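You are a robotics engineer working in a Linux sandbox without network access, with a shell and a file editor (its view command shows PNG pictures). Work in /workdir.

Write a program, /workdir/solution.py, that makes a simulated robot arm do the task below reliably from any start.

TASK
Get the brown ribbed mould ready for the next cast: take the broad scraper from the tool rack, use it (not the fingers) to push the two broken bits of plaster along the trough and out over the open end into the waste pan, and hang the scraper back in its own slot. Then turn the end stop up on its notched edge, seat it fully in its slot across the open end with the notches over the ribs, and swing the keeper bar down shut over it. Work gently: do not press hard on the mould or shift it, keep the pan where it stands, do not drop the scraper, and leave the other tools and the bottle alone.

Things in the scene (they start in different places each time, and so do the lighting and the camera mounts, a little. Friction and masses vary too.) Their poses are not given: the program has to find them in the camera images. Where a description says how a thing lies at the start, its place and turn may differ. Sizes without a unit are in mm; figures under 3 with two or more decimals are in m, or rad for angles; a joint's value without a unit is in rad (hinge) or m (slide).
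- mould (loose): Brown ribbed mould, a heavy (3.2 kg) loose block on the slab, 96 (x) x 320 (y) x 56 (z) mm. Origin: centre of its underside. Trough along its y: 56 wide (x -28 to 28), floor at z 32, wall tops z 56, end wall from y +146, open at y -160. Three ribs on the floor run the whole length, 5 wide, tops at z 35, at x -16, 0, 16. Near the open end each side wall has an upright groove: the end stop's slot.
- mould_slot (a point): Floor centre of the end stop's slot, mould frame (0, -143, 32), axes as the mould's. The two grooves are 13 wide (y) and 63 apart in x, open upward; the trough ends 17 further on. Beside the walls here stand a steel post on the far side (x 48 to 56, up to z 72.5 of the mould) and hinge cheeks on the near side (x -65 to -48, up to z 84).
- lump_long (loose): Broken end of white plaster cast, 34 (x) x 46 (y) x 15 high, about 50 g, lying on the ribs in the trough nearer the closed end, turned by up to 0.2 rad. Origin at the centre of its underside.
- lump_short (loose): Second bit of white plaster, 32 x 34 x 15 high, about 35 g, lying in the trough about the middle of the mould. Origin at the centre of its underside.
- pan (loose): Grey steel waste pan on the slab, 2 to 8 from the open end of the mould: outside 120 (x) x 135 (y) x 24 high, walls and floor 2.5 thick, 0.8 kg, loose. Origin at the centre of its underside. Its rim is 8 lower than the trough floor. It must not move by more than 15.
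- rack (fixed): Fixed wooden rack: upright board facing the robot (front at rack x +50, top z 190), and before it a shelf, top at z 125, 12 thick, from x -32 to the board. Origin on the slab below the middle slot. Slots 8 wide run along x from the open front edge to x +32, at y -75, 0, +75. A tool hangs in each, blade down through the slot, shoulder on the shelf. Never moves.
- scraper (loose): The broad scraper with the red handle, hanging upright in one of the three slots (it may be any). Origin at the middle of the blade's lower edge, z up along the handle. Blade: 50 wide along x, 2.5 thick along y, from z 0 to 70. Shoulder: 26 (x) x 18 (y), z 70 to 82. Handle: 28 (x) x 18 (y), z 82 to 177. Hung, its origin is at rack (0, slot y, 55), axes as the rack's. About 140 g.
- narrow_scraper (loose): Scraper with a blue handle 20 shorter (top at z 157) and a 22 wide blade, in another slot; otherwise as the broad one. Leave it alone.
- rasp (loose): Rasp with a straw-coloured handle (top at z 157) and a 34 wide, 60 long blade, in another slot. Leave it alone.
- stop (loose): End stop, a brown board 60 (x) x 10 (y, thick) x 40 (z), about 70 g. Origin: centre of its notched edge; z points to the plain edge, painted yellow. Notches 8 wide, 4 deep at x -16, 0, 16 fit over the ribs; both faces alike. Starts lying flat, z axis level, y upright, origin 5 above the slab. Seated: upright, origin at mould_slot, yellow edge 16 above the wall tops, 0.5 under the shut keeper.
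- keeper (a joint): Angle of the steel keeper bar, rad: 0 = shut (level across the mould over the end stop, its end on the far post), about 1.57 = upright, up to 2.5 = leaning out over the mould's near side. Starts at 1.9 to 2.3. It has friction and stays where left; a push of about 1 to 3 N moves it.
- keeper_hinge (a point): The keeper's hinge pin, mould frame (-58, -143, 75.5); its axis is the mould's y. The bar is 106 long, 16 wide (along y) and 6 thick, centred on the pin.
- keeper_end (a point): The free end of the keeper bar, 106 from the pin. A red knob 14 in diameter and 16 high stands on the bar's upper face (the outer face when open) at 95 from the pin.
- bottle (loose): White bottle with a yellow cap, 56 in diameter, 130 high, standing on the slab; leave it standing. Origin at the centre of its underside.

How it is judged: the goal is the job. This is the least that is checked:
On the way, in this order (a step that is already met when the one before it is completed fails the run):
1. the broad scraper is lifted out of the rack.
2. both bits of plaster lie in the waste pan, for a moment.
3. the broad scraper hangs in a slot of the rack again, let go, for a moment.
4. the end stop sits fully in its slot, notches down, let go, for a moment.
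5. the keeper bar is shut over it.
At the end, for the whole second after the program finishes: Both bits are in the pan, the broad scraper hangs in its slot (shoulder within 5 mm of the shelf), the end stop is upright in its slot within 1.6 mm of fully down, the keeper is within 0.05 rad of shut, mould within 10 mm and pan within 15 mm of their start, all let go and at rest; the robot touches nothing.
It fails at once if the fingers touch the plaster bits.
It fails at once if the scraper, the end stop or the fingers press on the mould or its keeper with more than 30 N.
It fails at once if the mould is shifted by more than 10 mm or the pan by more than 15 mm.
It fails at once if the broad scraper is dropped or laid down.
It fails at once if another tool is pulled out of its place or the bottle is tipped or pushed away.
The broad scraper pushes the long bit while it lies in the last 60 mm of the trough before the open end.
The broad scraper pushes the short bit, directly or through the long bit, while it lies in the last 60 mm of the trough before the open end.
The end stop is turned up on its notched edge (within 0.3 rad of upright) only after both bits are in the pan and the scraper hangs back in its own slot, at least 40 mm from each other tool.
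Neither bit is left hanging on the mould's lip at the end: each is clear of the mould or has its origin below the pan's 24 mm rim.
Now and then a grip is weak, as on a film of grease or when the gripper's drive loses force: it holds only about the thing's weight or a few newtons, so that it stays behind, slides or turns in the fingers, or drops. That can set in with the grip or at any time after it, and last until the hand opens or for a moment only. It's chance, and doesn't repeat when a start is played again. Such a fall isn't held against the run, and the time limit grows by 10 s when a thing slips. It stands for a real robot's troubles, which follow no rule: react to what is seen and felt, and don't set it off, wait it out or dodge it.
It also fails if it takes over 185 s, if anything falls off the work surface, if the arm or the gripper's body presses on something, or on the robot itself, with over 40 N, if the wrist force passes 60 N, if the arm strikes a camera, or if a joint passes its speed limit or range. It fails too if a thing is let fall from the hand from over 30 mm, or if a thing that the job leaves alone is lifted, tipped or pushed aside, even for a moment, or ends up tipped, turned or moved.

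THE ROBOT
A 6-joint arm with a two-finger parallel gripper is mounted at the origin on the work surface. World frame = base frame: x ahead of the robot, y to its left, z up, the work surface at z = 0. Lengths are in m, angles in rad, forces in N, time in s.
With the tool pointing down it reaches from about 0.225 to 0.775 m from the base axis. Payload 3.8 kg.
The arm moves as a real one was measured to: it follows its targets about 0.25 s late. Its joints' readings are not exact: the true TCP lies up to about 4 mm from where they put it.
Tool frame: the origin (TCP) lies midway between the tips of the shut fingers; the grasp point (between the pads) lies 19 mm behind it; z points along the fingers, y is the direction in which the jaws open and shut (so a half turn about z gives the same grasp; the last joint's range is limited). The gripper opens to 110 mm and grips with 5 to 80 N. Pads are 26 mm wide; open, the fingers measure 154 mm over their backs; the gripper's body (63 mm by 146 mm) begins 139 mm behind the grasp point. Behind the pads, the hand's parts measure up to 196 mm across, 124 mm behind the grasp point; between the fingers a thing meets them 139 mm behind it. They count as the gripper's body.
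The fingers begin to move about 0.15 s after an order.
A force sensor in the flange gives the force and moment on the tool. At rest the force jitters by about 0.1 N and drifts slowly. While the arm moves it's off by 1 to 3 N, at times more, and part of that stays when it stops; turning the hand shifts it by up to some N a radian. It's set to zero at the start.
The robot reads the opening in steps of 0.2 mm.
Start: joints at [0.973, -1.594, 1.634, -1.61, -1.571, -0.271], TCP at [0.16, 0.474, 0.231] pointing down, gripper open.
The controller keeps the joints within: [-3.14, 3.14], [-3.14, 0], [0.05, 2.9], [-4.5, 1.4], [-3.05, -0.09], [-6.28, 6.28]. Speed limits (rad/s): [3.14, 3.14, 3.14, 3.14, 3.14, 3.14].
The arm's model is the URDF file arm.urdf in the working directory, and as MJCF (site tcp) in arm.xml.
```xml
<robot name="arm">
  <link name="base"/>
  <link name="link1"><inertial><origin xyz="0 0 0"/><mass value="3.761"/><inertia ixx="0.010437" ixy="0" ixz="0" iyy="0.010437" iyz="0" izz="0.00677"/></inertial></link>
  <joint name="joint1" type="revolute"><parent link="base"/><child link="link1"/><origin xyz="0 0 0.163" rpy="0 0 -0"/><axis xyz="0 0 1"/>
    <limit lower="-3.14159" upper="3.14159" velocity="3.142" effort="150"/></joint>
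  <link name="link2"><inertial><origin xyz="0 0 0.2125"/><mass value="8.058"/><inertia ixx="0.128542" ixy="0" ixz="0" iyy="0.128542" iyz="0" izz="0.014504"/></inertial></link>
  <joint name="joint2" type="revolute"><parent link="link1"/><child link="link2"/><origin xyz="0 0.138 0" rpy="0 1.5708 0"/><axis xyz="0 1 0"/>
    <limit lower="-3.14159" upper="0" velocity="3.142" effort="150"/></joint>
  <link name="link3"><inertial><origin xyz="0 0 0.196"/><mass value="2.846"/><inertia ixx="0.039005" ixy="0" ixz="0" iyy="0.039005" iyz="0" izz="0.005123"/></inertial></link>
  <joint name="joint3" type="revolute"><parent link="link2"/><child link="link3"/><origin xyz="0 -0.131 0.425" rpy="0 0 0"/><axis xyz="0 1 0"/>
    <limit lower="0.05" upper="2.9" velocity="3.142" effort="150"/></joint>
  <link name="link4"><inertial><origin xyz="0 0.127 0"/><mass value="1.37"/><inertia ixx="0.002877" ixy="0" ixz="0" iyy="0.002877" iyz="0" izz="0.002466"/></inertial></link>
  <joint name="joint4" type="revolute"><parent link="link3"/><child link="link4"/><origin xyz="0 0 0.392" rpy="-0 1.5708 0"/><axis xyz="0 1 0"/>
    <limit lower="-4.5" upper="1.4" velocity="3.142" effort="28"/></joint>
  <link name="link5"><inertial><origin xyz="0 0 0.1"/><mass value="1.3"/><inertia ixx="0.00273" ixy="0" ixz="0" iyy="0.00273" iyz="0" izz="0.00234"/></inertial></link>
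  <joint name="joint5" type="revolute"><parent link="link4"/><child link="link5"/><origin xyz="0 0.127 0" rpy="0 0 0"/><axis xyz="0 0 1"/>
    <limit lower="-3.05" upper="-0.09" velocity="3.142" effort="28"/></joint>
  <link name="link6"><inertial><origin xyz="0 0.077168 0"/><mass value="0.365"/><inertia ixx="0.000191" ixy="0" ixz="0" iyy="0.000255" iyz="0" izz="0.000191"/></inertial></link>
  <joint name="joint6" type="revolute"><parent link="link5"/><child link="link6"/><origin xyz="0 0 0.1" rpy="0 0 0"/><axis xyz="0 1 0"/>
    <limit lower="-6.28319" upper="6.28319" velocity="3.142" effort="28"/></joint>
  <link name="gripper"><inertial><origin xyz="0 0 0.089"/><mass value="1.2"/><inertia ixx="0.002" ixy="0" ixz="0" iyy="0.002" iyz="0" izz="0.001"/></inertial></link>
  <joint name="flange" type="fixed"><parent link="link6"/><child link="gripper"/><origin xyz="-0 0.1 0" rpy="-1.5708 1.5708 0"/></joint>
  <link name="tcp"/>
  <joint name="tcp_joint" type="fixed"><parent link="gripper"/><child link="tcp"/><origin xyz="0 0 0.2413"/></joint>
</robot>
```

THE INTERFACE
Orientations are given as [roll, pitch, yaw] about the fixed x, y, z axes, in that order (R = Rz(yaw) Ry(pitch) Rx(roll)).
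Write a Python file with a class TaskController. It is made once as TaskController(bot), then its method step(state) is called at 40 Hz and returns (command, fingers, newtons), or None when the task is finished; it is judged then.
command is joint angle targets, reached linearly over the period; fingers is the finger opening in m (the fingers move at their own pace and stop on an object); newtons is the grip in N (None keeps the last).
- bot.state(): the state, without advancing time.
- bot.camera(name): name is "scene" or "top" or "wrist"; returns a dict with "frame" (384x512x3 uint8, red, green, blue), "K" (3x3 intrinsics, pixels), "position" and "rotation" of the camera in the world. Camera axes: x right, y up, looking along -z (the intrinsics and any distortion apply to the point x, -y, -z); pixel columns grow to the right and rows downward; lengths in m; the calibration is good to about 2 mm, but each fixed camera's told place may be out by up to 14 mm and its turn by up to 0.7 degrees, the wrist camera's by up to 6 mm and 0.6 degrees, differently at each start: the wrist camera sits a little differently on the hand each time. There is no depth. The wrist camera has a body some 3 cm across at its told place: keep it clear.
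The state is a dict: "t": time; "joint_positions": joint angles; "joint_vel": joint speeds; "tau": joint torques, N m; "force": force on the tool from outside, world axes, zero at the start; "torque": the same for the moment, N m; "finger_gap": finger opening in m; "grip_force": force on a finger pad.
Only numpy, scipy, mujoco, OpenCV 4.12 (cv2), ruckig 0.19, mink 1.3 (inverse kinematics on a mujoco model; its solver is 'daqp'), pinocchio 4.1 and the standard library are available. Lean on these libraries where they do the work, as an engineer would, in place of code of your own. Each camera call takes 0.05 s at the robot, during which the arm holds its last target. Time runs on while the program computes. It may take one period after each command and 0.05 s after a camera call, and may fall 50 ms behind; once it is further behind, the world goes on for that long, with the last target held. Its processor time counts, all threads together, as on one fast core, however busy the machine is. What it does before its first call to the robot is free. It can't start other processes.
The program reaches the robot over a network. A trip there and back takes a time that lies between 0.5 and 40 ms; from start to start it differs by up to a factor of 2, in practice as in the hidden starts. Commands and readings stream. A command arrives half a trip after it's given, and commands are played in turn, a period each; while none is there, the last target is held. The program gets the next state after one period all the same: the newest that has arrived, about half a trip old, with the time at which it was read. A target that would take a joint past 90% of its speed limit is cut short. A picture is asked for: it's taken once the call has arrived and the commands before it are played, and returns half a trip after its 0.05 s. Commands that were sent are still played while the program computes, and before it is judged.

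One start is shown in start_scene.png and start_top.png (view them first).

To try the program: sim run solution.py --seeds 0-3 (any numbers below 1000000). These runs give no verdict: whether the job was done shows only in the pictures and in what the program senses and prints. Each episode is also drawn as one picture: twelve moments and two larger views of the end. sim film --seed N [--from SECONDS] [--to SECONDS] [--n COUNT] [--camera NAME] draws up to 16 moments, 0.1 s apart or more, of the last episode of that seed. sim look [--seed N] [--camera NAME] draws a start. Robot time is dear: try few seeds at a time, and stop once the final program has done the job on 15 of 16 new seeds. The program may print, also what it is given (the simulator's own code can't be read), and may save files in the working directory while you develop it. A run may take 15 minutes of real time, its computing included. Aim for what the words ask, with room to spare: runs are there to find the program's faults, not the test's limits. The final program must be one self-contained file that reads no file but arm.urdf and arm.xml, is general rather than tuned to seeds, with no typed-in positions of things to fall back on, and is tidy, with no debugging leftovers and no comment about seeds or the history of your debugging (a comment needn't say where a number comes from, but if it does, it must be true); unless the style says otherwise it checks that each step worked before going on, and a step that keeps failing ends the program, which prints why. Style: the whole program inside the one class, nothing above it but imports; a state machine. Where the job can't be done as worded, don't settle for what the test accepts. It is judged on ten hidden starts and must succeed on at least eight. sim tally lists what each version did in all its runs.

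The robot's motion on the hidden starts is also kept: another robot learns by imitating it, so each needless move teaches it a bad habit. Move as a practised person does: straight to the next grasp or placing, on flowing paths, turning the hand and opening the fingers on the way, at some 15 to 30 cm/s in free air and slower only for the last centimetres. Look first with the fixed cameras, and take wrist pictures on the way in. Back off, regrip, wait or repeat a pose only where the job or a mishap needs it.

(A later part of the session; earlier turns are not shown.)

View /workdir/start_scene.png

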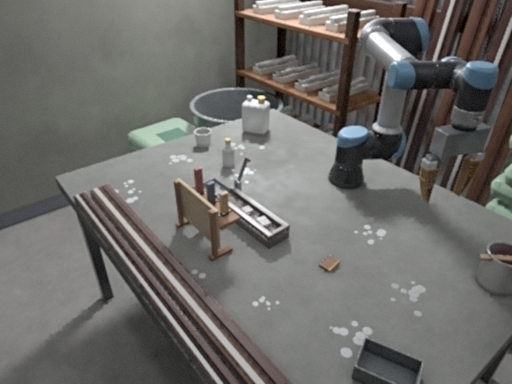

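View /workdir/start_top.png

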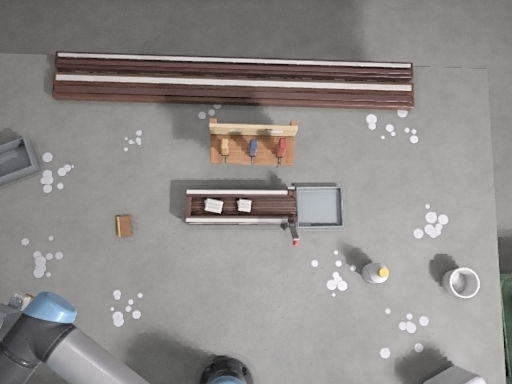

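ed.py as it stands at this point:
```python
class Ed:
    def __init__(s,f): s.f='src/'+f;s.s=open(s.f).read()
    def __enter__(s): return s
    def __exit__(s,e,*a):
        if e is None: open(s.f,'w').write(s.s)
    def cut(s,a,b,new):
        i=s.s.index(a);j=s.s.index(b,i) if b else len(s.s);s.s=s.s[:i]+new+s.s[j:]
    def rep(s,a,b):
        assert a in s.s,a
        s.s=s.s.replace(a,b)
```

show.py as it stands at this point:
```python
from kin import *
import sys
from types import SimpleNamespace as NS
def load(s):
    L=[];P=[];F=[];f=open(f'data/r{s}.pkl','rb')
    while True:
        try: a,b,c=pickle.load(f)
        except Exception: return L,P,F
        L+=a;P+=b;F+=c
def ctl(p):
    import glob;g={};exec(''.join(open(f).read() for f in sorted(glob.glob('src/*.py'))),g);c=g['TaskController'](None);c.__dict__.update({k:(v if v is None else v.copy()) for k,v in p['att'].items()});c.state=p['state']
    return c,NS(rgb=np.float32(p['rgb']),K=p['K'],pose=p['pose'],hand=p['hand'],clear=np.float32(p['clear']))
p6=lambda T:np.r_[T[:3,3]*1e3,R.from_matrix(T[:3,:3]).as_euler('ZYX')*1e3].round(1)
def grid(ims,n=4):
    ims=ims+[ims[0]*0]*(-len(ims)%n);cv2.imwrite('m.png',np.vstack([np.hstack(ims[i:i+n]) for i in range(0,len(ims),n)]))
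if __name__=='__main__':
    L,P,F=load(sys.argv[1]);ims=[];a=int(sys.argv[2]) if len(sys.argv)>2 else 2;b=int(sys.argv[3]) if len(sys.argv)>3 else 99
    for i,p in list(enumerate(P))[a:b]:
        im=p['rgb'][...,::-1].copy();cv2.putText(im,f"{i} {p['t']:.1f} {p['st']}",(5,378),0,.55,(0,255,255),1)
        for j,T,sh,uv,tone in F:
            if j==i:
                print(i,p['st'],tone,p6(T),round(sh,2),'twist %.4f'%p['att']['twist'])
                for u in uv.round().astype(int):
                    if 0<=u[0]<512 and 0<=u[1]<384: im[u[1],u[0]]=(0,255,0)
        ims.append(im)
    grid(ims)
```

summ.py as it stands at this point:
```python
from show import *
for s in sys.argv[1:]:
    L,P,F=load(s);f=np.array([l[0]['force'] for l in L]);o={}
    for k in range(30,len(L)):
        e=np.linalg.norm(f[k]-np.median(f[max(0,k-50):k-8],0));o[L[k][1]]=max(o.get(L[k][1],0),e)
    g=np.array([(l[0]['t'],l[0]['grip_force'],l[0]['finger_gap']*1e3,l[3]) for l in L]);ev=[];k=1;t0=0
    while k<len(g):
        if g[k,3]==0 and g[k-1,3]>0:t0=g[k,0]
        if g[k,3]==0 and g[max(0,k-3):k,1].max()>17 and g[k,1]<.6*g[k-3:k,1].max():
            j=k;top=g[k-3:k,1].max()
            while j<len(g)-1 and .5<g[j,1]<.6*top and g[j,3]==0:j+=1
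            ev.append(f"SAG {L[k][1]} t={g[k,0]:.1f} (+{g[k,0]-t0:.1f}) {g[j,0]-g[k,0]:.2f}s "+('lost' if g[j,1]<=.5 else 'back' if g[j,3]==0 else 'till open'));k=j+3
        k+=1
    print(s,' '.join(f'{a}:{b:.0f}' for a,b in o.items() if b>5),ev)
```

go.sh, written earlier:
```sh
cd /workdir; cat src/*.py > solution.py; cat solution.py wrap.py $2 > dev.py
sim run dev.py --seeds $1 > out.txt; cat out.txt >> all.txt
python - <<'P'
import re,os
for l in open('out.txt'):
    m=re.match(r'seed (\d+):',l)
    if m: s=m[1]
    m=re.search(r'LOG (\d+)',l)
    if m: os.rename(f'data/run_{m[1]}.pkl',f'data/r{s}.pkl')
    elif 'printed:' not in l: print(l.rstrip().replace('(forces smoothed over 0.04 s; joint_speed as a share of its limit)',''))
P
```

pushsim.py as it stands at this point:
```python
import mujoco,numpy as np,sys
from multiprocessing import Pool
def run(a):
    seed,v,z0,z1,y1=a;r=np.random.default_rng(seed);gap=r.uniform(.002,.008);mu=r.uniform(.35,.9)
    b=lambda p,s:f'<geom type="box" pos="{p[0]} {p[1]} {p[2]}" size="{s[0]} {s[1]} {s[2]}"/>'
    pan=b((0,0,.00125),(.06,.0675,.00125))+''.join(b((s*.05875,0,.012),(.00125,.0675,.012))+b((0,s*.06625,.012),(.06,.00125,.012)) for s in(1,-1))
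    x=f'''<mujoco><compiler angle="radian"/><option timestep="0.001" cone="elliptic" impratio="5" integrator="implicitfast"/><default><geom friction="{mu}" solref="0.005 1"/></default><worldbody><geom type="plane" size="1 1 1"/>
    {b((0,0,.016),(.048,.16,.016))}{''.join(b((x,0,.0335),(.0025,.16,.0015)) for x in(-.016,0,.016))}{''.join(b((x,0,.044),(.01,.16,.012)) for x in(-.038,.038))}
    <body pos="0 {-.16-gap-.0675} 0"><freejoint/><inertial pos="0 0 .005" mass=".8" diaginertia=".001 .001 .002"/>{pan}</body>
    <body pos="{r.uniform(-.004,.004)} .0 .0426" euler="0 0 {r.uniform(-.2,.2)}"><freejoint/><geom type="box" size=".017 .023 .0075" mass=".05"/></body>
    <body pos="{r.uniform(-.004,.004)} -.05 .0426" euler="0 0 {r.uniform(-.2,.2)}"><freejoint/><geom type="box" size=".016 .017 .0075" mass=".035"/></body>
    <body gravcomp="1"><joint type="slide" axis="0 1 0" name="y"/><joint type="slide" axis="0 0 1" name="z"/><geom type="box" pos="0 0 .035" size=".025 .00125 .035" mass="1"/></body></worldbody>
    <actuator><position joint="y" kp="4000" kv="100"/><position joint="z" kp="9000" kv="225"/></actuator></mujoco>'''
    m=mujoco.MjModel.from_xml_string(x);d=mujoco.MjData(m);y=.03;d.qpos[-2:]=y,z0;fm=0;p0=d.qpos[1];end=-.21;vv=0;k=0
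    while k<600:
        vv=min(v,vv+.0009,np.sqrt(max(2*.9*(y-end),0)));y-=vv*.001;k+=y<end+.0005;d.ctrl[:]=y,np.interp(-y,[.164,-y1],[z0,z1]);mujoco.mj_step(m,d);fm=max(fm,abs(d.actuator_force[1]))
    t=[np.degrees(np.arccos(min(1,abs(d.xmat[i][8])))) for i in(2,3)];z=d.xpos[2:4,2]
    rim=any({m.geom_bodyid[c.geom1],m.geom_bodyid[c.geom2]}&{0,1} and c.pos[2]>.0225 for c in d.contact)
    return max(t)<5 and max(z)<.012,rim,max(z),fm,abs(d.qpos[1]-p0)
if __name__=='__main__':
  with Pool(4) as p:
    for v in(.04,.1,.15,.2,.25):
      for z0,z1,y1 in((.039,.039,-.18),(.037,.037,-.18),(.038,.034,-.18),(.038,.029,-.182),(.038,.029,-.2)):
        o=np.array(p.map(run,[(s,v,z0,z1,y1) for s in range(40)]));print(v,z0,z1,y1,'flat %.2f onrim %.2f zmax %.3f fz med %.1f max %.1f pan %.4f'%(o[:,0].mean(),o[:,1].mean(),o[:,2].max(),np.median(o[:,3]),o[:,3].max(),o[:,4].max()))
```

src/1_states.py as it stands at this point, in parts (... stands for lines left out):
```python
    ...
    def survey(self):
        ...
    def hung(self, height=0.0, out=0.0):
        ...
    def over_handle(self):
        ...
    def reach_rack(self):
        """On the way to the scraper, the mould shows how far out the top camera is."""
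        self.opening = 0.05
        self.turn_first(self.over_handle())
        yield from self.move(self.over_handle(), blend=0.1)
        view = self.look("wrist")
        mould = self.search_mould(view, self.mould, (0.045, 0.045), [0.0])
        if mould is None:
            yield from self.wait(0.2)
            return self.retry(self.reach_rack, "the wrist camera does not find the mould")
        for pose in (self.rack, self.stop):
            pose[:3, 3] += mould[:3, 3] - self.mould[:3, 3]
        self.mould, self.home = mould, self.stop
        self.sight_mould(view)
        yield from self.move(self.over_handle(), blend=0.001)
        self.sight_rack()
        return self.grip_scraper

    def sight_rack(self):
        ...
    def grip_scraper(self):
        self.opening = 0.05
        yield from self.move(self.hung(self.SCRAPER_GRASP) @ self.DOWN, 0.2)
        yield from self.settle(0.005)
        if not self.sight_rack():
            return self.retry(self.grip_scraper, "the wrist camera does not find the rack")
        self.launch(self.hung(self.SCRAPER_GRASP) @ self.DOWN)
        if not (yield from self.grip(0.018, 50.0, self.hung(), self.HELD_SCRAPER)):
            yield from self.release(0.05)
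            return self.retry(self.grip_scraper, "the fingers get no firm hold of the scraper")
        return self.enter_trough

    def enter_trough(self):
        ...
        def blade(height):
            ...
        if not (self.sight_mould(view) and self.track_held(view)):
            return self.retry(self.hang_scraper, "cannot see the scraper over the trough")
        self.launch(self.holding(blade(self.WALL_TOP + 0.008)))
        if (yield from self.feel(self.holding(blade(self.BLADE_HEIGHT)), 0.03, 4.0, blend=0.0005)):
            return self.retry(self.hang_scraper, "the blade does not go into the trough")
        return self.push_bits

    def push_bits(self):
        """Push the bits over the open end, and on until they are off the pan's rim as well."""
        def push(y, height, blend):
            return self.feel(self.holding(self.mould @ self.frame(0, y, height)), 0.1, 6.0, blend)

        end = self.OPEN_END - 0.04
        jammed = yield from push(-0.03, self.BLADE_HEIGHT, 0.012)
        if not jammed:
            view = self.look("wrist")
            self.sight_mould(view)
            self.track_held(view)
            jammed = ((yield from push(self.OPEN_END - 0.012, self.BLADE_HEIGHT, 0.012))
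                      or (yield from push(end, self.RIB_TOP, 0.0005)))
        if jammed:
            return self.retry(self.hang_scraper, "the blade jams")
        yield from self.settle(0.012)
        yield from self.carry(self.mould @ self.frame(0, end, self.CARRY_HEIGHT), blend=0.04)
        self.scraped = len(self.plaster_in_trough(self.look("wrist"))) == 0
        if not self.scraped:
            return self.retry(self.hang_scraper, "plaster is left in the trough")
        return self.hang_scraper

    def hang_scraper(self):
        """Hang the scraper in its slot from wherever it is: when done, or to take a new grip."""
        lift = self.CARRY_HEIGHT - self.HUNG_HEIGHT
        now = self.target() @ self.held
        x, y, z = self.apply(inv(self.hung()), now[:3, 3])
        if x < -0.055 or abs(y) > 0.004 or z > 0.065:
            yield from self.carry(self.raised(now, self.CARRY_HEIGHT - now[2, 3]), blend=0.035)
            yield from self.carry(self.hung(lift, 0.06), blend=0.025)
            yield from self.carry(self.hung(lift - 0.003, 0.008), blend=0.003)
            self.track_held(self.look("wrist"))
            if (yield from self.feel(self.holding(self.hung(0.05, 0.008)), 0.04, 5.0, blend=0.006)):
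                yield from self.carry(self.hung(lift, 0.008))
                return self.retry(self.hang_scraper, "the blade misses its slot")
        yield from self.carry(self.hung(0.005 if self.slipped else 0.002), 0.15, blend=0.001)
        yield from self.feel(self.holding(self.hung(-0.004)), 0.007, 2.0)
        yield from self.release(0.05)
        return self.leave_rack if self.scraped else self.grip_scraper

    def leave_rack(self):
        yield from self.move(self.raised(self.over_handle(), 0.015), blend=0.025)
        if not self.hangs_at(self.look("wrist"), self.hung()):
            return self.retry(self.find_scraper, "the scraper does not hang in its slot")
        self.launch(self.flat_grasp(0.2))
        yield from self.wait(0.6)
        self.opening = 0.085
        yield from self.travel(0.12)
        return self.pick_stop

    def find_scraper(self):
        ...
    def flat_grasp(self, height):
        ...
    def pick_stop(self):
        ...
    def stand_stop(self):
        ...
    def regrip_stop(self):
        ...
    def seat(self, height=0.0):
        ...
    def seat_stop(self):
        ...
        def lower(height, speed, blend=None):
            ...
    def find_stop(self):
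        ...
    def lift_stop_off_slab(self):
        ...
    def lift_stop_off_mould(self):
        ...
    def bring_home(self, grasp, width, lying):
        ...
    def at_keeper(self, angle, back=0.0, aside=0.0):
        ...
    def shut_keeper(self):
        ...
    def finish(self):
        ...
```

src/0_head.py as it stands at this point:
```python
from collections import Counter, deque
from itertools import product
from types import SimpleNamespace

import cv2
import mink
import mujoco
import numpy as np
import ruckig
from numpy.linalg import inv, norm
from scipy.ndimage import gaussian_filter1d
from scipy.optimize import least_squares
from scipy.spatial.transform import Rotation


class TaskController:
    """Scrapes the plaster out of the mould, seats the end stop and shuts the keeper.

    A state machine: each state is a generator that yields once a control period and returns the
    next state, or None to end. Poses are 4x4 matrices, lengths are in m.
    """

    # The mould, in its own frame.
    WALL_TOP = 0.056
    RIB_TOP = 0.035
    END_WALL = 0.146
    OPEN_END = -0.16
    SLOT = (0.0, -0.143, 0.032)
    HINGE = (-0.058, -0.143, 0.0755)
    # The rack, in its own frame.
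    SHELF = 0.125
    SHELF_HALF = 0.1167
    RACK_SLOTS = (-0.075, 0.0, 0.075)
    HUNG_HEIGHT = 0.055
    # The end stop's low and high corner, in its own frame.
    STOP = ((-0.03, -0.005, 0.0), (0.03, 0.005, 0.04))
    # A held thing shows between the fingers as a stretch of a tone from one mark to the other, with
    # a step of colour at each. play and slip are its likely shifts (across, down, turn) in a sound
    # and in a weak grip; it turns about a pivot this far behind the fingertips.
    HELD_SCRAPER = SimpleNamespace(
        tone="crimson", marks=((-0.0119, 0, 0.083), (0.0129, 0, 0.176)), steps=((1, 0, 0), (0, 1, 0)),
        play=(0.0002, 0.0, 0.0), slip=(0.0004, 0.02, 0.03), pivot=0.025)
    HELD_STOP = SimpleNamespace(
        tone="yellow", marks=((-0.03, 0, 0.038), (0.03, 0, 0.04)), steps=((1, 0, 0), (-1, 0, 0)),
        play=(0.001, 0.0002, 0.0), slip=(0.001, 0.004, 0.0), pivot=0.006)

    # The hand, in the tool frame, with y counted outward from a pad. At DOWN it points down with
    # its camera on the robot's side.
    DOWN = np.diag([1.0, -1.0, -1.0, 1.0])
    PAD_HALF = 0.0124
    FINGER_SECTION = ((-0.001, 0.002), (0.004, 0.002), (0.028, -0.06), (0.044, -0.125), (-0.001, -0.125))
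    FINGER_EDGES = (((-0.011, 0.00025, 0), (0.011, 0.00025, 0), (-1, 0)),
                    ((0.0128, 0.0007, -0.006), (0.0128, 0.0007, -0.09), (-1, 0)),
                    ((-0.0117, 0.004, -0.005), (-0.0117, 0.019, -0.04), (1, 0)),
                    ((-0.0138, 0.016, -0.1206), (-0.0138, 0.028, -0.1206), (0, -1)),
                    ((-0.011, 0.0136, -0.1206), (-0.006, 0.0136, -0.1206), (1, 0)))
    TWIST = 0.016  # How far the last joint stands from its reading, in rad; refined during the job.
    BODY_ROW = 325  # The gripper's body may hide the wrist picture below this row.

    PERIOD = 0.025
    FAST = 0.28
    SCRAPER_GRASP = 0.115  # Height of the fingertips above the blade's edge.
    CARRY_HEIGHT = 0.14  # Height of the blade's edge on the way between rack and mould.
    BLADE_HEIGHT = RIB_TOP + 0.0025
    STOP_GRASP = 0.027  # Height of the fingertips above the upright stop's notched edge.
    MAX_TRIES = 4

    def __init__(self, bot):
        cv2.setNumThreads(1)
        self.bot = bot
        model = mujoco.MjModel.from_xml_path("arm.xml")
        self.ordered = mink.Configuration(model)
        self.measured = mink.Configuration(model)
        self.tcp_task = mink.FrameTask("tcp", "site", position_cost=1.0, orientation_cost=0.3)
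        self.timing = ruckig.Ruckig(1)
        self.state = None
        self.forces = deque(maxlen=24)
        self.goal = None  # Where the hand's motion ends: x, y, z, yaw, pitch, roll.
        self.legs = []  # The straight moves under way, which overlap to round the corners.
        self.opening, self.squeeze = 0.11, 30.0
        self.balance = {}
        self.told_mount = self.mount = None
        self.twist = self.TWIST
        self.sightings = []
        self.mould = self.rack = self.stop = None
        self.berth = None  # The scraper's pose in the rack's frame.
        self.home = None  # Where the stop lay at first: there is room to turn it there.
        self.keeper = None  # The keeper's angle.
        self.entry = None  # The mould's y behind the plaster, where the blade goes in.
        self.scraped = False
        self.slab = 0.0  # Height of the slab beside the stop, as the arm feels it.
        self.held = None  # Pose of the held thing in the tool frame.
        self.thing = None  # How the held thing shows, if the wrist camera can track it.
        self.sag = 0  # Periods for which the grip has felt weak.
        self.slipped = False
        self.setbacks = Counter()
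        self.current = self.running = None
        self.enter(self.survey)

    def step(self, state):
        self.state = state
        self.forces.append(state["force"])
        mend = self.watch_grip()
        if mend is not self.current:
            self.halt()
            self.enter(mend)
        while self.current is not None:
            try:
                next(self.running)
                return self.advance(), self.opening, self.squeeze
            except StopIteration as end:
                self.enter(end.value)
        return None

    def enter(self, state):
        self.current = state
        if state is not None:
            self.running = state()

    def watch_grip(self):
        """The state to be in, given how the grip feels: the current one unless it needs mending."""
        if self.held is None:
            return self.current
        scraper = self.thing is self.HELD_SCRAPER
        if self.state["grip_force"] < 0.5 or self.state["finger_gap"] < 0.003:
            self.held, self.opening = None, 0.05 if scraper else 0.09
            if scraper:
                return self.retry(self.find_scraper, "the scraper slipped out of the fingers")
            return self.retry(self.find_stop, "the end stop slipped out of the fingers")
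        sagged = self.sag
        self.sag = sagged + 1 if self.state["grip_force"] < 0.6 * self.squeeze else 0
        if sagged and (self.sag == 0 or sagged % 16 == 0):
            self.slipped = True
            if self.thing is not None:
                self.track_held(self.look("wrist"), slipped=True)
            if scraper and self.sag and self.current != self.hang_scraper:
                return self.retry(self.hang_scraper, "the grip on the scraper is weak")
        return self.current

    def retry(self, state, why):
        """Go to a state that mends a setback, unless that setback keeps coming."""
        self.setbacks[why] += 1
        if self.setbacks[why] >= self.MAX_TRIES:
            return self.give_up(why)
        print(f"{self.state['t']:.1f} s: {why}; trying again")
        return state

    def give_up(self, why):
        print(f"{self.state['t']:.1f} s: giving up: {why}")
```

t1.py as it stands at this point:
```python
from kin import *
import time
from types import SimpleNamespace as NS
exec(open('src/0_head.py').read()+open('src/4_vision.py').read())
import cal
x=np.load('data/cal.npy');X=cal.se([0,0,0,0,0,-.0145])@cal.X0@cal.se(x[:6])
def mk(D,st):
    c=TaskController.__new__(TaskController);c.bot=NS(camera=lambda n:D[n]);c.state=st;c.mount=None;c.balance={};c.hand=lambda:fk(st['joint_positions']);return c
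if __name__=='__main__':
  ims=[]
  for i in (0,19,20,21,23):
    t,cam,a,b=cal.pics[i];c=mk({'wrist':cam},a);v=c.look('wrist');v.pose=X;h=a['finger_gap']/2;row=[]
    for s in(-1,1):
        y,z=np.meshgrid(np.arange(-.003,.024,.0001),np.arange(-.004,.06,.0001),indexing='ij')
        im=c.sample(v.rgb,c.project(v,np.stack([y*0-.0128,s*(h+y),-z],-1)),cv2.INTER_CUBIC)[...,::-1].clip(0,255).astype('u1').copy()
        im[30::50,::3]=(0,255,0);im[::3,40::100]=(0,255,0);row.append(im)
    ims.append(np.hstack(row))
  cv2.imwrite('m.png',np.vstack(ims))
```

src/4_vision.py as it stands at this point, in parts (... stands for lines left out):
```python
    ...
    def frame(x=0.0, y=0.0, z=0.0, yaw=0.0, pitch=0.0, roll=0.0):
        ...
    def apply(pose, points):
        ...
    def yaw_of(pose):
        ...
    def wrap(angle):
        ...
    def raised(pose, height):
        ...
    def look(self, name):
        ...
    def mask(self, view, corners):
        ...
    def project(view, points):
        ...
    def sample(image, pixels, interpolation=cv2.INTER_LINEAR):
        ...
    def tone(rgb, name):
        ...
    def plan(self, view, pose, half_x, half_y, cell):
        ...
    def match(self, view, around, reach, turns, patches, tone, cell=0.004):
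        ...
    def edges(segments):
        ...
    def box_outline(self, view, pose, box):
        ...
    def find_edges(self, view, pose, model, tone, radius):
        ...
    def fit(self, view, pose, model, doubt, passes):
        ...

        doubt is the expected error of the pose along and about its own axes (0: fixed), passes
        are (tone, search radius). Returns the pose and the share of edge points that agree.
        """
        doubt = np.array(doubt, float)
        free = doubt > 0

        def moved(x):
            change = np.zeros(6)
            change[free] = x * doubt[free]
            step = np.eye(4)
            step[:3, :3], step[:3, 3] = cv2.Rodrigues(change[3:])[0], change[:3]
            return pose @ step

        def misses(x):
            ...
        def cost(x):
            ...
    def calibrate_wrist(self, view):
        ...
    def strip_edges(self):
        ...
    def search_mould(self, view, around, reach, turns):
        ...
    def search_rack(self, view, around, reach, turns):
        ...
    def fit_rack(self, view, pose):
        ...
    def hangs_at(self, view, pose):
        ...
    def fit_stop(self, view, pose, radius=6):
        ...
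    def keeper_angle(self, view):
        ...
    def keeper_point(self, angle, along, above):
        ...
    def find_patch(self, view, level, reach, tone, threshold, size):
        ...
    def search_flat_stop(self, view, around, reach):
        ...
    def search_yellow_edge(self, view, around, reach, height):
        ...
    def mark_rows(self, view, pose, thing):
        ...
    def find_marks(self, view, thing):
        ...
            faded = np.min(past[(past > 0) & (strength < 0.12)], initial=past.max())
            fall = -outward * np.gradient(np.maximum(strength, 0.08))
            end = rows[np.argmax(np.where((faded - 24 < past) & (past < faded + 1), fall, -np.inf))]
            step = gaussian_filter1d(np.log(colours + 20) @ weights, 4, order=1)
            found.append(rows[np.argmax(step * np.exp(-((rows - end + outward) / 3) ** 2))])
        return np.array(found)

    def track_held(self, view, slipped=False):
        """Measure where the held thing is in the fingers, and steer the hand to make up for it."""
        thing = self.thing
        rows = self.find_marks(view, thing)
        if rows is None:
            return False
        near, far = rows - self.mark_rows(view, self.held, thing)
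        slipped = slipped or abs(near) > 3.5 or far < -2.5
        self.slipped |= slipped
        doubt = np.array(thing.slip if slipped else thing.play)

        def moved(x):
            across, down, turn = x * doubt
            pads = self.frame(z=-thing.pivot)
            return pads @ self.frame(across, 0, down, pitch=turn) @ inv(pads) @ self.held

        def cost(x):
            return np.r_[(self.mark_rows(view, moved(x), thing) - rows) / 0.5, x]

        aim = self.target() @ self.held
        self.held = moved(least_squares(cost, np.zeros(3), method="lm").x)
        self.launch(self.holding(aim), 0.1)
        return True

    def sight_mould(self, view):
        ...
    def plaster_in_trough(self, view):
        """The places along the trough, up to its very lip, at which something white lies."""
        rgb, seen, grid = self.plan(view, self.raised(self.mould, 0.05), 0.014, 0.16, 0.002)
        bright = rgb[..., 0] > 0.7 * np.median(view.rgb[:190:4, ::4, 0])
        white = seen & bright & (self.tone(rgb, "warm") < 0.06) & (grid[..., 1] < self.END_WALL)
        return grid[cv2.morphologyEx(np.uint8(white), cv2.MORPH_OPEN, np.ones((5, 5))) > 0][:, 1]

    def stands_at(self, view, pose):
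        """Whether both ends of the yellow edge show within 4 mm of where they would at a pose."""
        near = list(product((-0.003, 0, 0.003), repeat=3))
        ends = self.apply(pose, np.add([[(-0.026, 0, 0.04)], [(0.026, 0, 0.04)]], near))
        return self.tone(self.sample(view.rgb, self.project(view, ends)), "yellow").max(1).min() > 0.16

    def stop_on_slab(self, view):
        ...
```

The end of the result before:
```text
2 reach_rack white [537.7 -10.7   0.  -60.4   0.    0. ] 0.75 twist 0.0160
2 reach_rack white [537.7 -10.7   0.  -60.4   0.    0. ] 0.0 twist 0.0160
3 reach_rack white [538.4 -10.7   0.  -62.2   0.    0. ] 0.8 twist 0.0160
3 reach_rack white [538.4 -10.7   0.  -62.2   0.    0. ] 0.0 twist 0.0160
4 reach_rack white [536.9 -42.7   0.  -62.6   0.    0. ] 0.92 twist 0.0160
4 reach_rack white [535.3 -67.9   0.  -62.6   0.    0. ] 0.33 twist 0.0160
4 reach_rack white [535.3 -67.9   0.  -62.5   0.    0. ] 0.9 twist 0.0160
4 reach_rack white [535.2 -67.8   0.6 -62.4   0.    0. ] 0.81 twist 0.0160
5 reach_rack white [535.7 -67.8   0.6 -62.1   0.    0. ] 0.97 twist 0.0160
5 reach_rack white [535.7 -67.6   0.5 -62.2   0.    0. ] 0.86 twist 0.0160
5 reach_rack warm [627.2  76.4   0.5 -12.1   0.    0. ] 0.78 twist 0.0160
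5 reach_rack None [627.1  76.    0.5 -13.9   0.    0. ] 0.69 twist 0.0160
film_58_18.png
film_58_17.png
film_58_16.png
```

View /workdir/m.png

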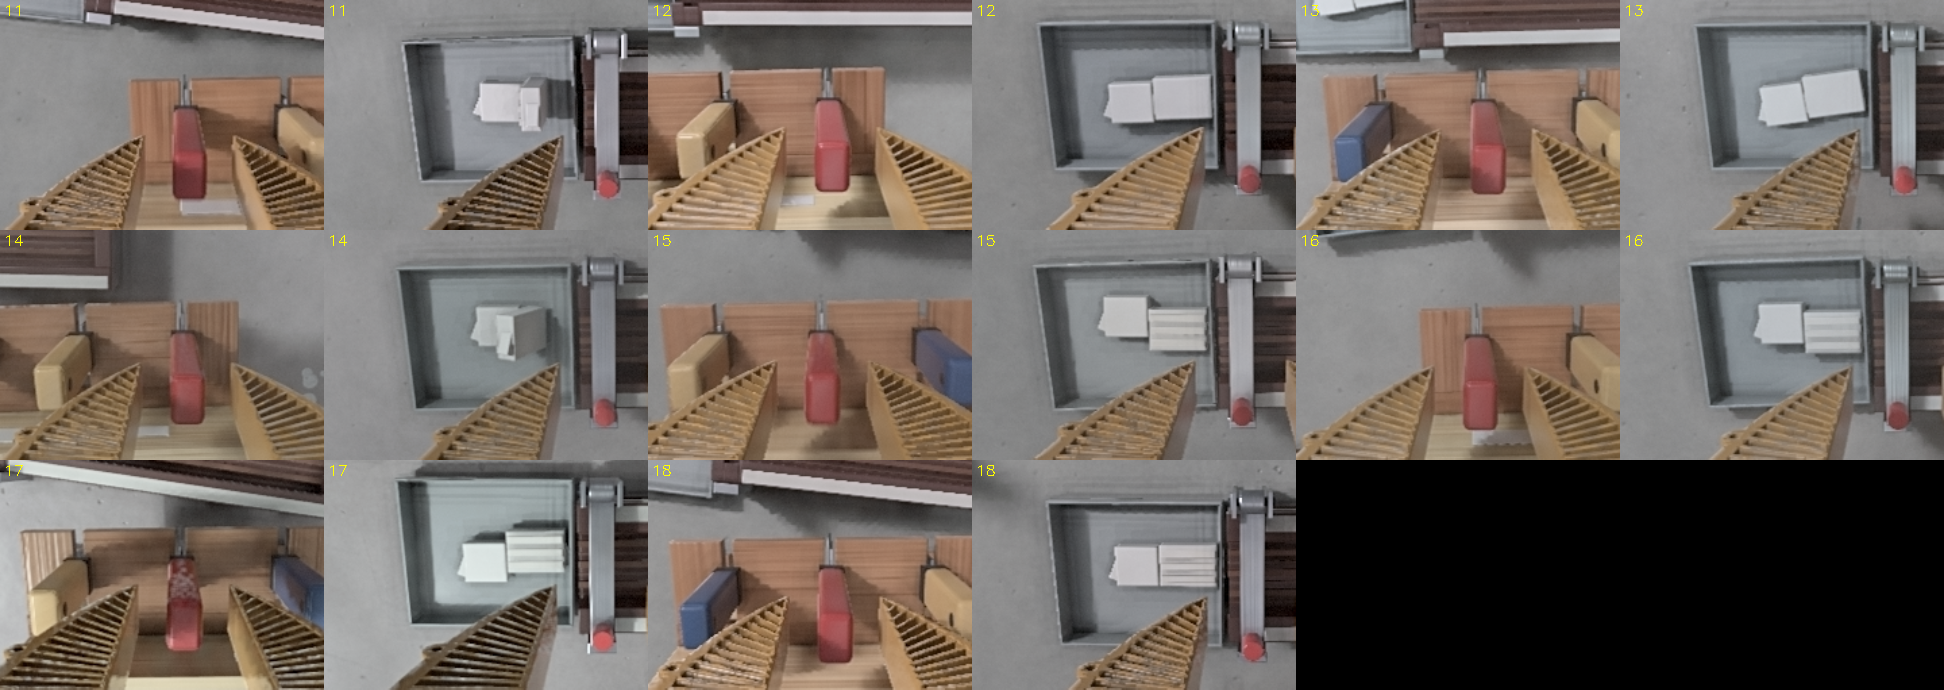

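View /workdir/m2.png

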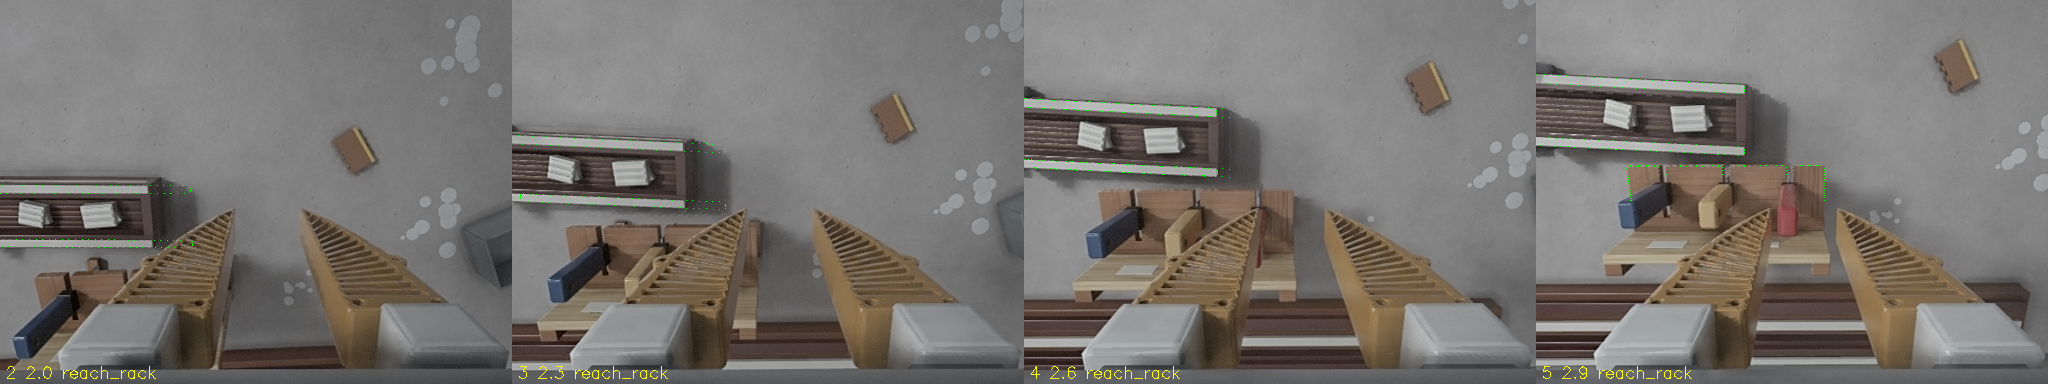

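```bash
cd /workdir; python - <<'E'
s=open('pushsim.py').read()
s=s.replace("seed,v,z0,z1,y1=a","seed,v,z0,z1,end,mus=a;y1=end").replace("r.uniform(.35,.9)","r.uniform(*mus)").replace(";end=-.21",";yf=y;dz=r.uniform(-.0007,.0007)").replace("k<600","k<900")
s=s.replace("d.ctrl[:]=y,np.interp(-y,[.164,-y1],[z0,z1])","yf+=(y-yf)*.008;d.ctrl[:]=yf,np.interp(-yf,[.172,-y1],[z0,z1])+dz+max(0,k-250)*.00015")
s=s.replace('mass=".05"/>','mass=".047"/><geom type="box" size=".009 .005 .005" pos=".003 .023 -.0025" euler="0 0 .5" mass=".003"/>').replace('mass=".035"/>','mass=".032"/><geom type="box" size=".009 .005 .005" pos=".003 .017 -.0025" euler="0 0 .5" mass=".003"/>')
s=s[:s.index("    return max(t)")]+'''    oz=[d.xpos[i][2]-.0075*d.xmat[i][8] for i in(2,3)]
    return max(t)<8 and max(z)<.012,rim,max(oz)>.024,t[0]>50,t[1]>50,d.xmat[2][8]<-.7,d.xmat[3][8]<-.7,max(oz)
if __name__=='__main__':
  with Pool(4) as p:
   for mus in((.2,.35),(.35,.6)):
    for v in(.06,.1,.13,.16,.2,.25):
      for z0,z1,end in((.0375,.035,-.2),(.0375,.0375,-.185)):
        o=np.array(p.map(run,[(s,v,z0,z1,end,mus) for s in range(48)]));print(mus,v,z0,z1,end,'flat %.2f rim %.2f high %.2f Lstand %.2f Sstand %.2f Lflip %.2f Sflip %.2f'%tuple(o[:,:7].mean(0)),round(o[:,7].max(),3))
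'''
open('pushsim.py','w').write(s)
E
python pushsim.py
```

```text
(0.2, 0.35) 0.06 0.0375 0.035 -0.2 flat 0.10 rim 0.00 high 0.77 Lstand 0.17 Sstand 0.12 Lflip 0.77 Sflip 0.83 0.029
(0.2, 0.35) 0.06 0.0375 0.0375 -0.185 flat 0.06 rim 0.02 high 0.83 Lstand 0.71 Sstand 0.17 Lflip 0.23 Sflip 0.79 0.029
(0.2, 0.35) 0.1 0.0375 0.035 -0.2 flat 0.40 rim 0.10 high 0.40 Lstand 0.21 Sstand 0.02 Lflip 0.35 Sflip 0.98 0.03
(0.2, 0.35) 0.1 0.0375 0.0375 -0.185 flat 0.23 rim 0.12 high 0.54 Lstand 0.50 Sstand 0.02 Lflip 0.04 Sflip 0.98 0.027
(0.2, 0.35) 0.13 0.0375 0.035 -0.2 flat 0.52 rim 0.02 high 0.15 Lstand 0.15 Sstand 0.12 Lflip 0.08 Sflip 0.83 0.029
(0.2, 0.35) 0.13 0.0375 0.0375 -0.185 flat 0.42 rim 0.06 high 0.21 Lstand 0.23 Sstand 0.12 Lflip 0.00 Sflip 0.83 0.025
(0.2, 0.35) 0.16 0.0375 0.035 -0.2 flat 0.27 rim 0.02 high 0.02 Lstand 0.06 Sstand 0.12 Lflip 0.00 Sflip 0.21 0.025
(0.2, 0.35) 0.16 0.0375 0.0375 -0.185 flat 0.21 rim 0.10 high 0.02 Lstand 0.04 Sstand 0.12 Lflip 0.00 Sflip 0.21 0.025
(0.2, 0.35) 0.2 0.0375 0.035 -0.2 flat 0.19 rim 0.00 high 0.00 Lstand 0.00 Sstand 0.04 Lflip 0.00 Sflip 0.02 0.019
(0.2, 0.35) 0.2 0.0375 0.0375 -0.185 flat 0.17 rim 0.00 high 0.00 Lstand 0.02 Sstand 0.04 Lflip 0.00 Sflip 0.02 0.019
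(0.2, 0.35) 0.25 0.0375 0.035 -0.2 flat 0.08 rim 0.00 high 0.00 Lstand 0.00 Sstand 0.00 Lflip 0.00 Sflip 0.00 0.017
(0.2, 0.35) 0.25 0.0375 0.0375 -0.185 flat 0.06 rim 0.00 high 0.00 Lstand 0.02 Sstand 0.00 Lflip 0.00 Sflip 0.00 0.019
(0.35, 0.6) 0.06 0.0375 0.035 -0.2 flat 0.19 rim 0.08 high 0.62 Lstand 0.15 Sstand 0.00 Lflip 0.65 Sflip 1.00 0.032
(0.35, 0.6) 0.06 0.0375 0.0375 -0.185 flat 0.19 rim 0.08 high 0.65 Lstand 0.52 Sstand 0.02 Lflip 0.25 Sflip 0.98 0.032
(0.35, 0.6) 0.1 0.0375 0.035 -0.2 flat 0.25 rim 0.06 high 0.29 Lstand 0.29 Sstand 0.02 Lflip 0.29 Sflip 0.98 0.03
(0.35, 0.6) 0.1 0.0375 0.0375 -0.185 flat 0.19 rim 0.06 high 0.27 Lstand 0.44 Sstand 0.02 Lflip 0.10 Sflip 0.98 0.03
(0.35, 0.6) 0.13 0.0375 0.035 -0.2 flat 0.25 rim 0.06 high 0.15 Lstand 0.25 Sstand 0.02 Lflip 0.19 Sflip 0.98 0.029
(0.35, 0.6) 0.13 0.0375 0.0375 -0.185 flat 0.21 rim 0.12 high 0.12 Lstand 0.29 Sstand 0.02 Lflip 0.08 Sflip 0.98 0.026
(0.35, 0.6) 0.16 0.0375 0.035 -0.2 flat 0.29 rim 0.04 high 0.04 Lstand 0.12 Sstand 0.02 Lflip 0.02 Sflip 0.81 0.025
(0.35, 0.6) 0.16 0.0375 0.0375 -0.185 flat 0.21 rim 0.06 high 0.04 Lstand 0.17 Sstand 0.08 Lflip 0.00 Sflip 0.77 0.025
(0.35, 0.6) 0.2 0.0375 0.035 -0.2 flat 0.15 rim 0.04 high 0.10 Lstand 0.06 Sstand 0.10 Lflip 0.02 Sflip 0.46 0.041
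(0.35, 0.6) 0.2 0.0375 0.0375 -0.185 flat 0.21 rim 0.08 high 0.04 Lstand 0.10 Sstand 0.10 Lflip 0.00 Sflip 0.48 0.03
(0.35, 0.6) 0.25 0.0375 0.035 -0.2 flat 0.10 rim 0.10 high 0.10 Lstand 0.19 Sstand 0.23 Lflip 0.02 Sflip 0.12 0.041
(0.35, 0.6) 0.25 0.0375 0.0375 -0.185 flat 0.04 rim 0.15 high 0.10 Lstand 0.17 Sstand 0.19 Lflip 0.04 Sflip 0.12 0.04
```

```bash
cd /workdir; python - <<'E'
from ed import Ed
with Ed('1_states.py') as e:
    e.rep("(0.045, 0.045), [0.0])","(0.045, 0.0), [0.0])")
    e.cut("    def push_bits","    def hang_scraper",'''    def push_bits(self):
        """Push the bits over the open end, briskly, for pushed slowly they land on end."""
        def push(y, height, speed, blend):
            return self.feel(self.holding(self.mould @ self.frame(0, y, height)), speed, 6.0, blend)

        end = self.OPEN_END - 0.04
        jammed = yield from push(-0.01, self.BLADE_HEIGHT, 0.12, 0.016)
        if not jammed:
            view = self.look("wrist")
            self.sight_mould(view)
            self.track_held(view)
            jammed = ((yield from push(end, self.BLADE_HEIGHT, 0.18, 0.03))
                      or (yield from push(end, self.RIB_TOP, 0.02, 0.0005)))
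        if jammed:
            return self.retry(self.hang_scraper, "the blade jams")
        yield from self.settle(0.012)
        yield from self.carry(self.mould @ self.frame(0, end, self.CARRY_HEIGHT), blend=0.04)
        view = self.look("wrist")
        if len(self.plaster_in_trough(view)):
            return self.retry(self.hang_scraper, "plaster is left in the trough")
        self.scraped, self.caught = True, self.plaster_in_pan(view)
        return self.hang_scraper

    def mend_grip(self):
        """A weak grip is renewed at the rack, or on the trough's floor if it cannot lift the scraper."""
        x, y, z = (inv(self.mould) @ self.hand() @ self.held)[:3, 3]
        if abs(x) > 0.005 or y < self.OPEN_END + 0.05 or z > self.WALL_TOP:
            return self.hang_scraper
        before = self.held[2, 3]
        yield from self.move(self.raised(self.target(), 0.012), 0.05)
        yield from self.settle(0.002)
        self.track_held(self.look("wrist"), self.thing.slip)
        if self.held[2, 3] - before < 0.006:
            return self.hang_scraper
        y = self.apply(inv(self.mould), self.goal[:3])[1]
        standing = self.mould @ self.frame(0, y, self.RIB_TOP)
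        self.halt()
        yield from self.release(0.026)
        yield from self.move(standing @ self.frame(z=self.SCRAPER_GRASP) @ self.DOWN, 0.05)
        yield from self.settle(0.002)
        if not (yield from self.grip(0.018, 50.0, standing, self.HELD_SCRAPER)):
            return self.give_up("the fingers get no new hold of the scraper")
        return self.hang_scraper

''')
    e.rep("""        return self.enter_trough
""","""        self.track_held(self.look("wrist"), (0.01, 0.0, 0.0))
        return self.enter_trough
""")
    e.rep("""        self.launch(self.flat_grasp(0.2))
""","""        if not self.caught:
            return self.give_up("the plaster left the trough but is not in the pan")
        self.launch(self.flat_grasp(0.2))
""")
with Ed('0_head.py') as e:
    e.rep("self.scraped = False","self.scraped = self.caught = False  # The plaster has left the trough; it is in the pan.")
    e.rep("slipped=True)","self.thing.slip)")
    e.rep("""self.current != self.hang_scraper:
                return self.retry(self.hang_scraper,""","""self.current in (self.enter_trough, self.push_bits):
                return self.retry(self.mend_grip,""")
with Ed('4_vision.py') as e:
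    e.rep("def track_held(self, view, slipped=False)","def track_held(self, view, doubt=None)")
    e.cut("        near, far = rows - self.mark_rows","\n        def moved(x):\n            across",'''        if doubt is None:
            near, far = rows - self.mark_rows(view, self.held, thing)
            slipped = abs(near) > 3.5 or far < -2.5
            doubt = thing.slip if slipped else thing.play
            self.slipped |= slipped
''')
    e.rep("    def stands_at",'''    def plaster_in_pan(self, view):
        """Whether much of the bluish pan beyond the open end is covered with white."""
        pan = self.mould @ self.frame(0, self.OPEN_END - 0.072, 0.018)
        rgb, seen, _ = self.plan(view, pan, 0.045, 0.06, 0.002)
        bright = rgb[..., 0] > np.median(rgb[..., 0][seen])
        return np.sum(seen & bright & (abs(self.tone(rgb, "warm")) < 0.03)) * 0.002 ** 2 > 0.0008

    def stands_at''')
E
cat > t15.py <<'E'
from show import *
ims=[]
for s in sys.argv[1:]:
    L,P,F=load(s);p=[p for p in P if p['st']=='push_bits'][-1];c,v=ctl(p)
    rgb,seen,_=c.plan(v,c.mould@c.frame(0,-.232,.018),.045,.06,.002);w=c.tone(rgb,'warm');b=rgb[...,0]>np.median(rgb[...,0][seen]);mw=np.median(w[seen])
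    print(s,np.sum(seen&b&(abs(w)<.03))*4,np.sum(seen&b&(w>mw+.015)&(w<.08))*4,np.sum(seen&(rgb[...,0]>1.15*np.median(rgb[...,0][seen]))&(w<.08))*4,round(mw,3),np.percentile(w[seen],[5,80,90]).round(3))
E
python t15.py 2 3 4 5 6 7 8 10 {11..18}
```

```text
2 2328 2344 2216 -0.049 [-0.057 -0.009 -0.004]
3 2372 2756 2484 -0.057 [-0.067 -0.022 -0.008]
4 1560 2684 2492 -0.062 [-0.071 -0.029 -0.02 ]
5 1188 2588 2316 -0.066 [-0.077 -0.029 -0.017]
6 940 2488 2344 -0.064 [-0.079 -0.031 -0.022]
7 2480 2792 2636 -0.055 [-0.065 -0.022 -0.018]
8 16 2376 2104 -0.081 [-0.092 -0.048 -0.041]
10 1420 1452 1316 -0.046 [-0.054 -0.019 -0.006]
11 1632 1664 1580 -0.048 [-0.055 -0.018 -0.009]
12 2472 2832 2640 -0.055 [-0.066 -0.023 -0.019]
13 24 2804 2620 -0.068 [-0.082 -0.04  -0.034]
14 1356 1428 1328 -0.047 [-0.06  -0.024 -0.015]
15 2884 2648 2364 -0.029 [-0.039  0.009  0.019]
16 1084 2656 2404 -0.066 [-0.081 -0.032 -0.02 ]
17 2160 2544 2196 -0.058 [-0.068 -0.025 -0.014]
18 2748 2720 2464 -0.037 [-0.047  0.003  0.014]
```

```bash
cd /workdir; python - <<'E'
from ed import Ed
with Ed('4_vision.py') as e:
    e.cut("        bright = rgb[..., 0] > np.median(rgb","    def stands_at",'''        bright = rgb[..., 0] > 1.12 * np.median(rgb[..., 0][seen])
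        return np.sum(seen & bright & (self.tone(rgb, "warm") < 0.08)) * 0.002 ** 2 > 0.0006

''')
E
cat > inj.py <<'E'

Logged=TaskController
class TaskController(Logged):
    n=0;done=False
    def step(s,st):
        if not s.done and s.held is not None:
            x,y,z=(inv(s.mould)@s.hand()@s.held)[:3,3];name=s.running.__name__;lean=s.coordinates(s.hand())[4]
            if COND: s.done=True;s.n=8;print('INJECT',MODE,name,round(st['t'],1))
        if MODE=='sag' and s.n:
            st=dict(st,grip_force=min(10,st['grip_force']));s.n=int(s.opening==0)
        r=super().step(st)
        if MODE=='drop' and s.n and r:
            if s.n==8: s.g=st['finger_gap']+.008
            s.n-=1;return r[0],max(r[1],s.g),r[2]
        return r
E
cat > inj.sh <<'E'
cd /workdir; sed "s/COND/$3/; s/MODE/'$2'/g" inj.py > inj_.py; bash go.sh $1 inj_.py; python summ.py ${1//,/ }
E
bash inj.sh 19 drop "name=='stand_stop' and lean<-.6"
bash inj.sh 20 drop "name=='regrip_stop' and z>.004"
bash inj.sh 21,22 drop "name=='regrip_stop' and y<.12"
bash inj.sh 23 sag "name=='push_bits' and y<.11"
bash inj.sh 24 drop "name=='enter_trough' and z>.056"
```

```text
seed 19: stopped at 0.37 s: the program stopped with an error, or used up its computing time (0.37 s)
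  peaks : {'wrist_N': 0.16, 'joint_speed': 0.02}
    Traceback (most recent call last):
      File "/workdir/dev.py", line 1107, in step
        s.n-=1;return r[0],max(r[1],s.g),r[2]
        ^^^^^^
    TypeError: unsupported operand type(s) for -=: 'list' and 'int'
1 run
19  []
seed 20: stopped at 0.38 s: the program stopped with an error, or used up its computing time (0.38 s)
  peaks : {'wrist_N': 0.16, 'joint_speed': 0.02}
    Traceback (most recent call last):
      File "/workdir/dev.py", line 1107, in step
        s.n-=1;return r[0],max(r[1],s.g),r[2]
        ^^^^^^
    TypeError: unsupported operand type(s) for -=: 'list' and 'int'
1 run
20  []
seed 21: stopped at 0.39 s: the program stopped with an error, or used up its computing time (0.39 s)
  peaks : {'wrist_N': 0.15, 'joint_speed': 0.02}
    Traceback (most recent call last):
      File "/workdir/dev.py", line 1107, in step
        s.n-=1;return r[0],max(r[1],s.g),r[2]
        ^^^^^^
    TypeError: unsupported operand type(s) for -=: 'list' and 'int'
seed 22: stopped at 0.38 s: the program stopped with an error, or used up its computing time (0.38 s)
  peaks : {'wrist_N': 0.16, 'joint_speed': 0.02}
    Traceback (most recent call last):
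      File "/workdir/dev.py", line 1107, in step
        s.n-=1;return r[0],max(r[1],s.g),r[2]
        ^^^^^^
    TypeError: unsupported operand type(s) for -=: 'list' and 'int'
2 run
21  []
22  []
seed 23: stopped at 0.64 s: the program stopped with an error, or used up its computing time (0.64 s)
  peaks : {'wrist_N': 1.09, 'joint_speed': 0.31}
    Traceback (most recent call last):
      File "/workdir/dev.py", line 1104, in step
        r=super().step(st)
      File "/workdir/dev.py", line 1091, in step
        for p in s.P[s.n[1]:]: p['rgb']=cv2.convertScaleAbs(p['rgb']);p['clear']=p['clear']>0
                     ~~~^^^
    TypeError: 'int' object is not subscriptable
1 run
23  []
seed 24: stopped at 0.39 s: the program stopped with an error, or used up its computing time (0.39 s)
  peaks : {'wrist_N': 0.16, 'joint_speed': 0.02}
    Traceback (most recent call last):
      File "/workdir/dev.py", line 1107, in step
        s.n-=1;return r[0],max(r[1],s.g),r[2]
        ^^^^^^
    TypeError: unsupported operand type(s) for -=: 'list' and 'int'
1 run
24  []
```

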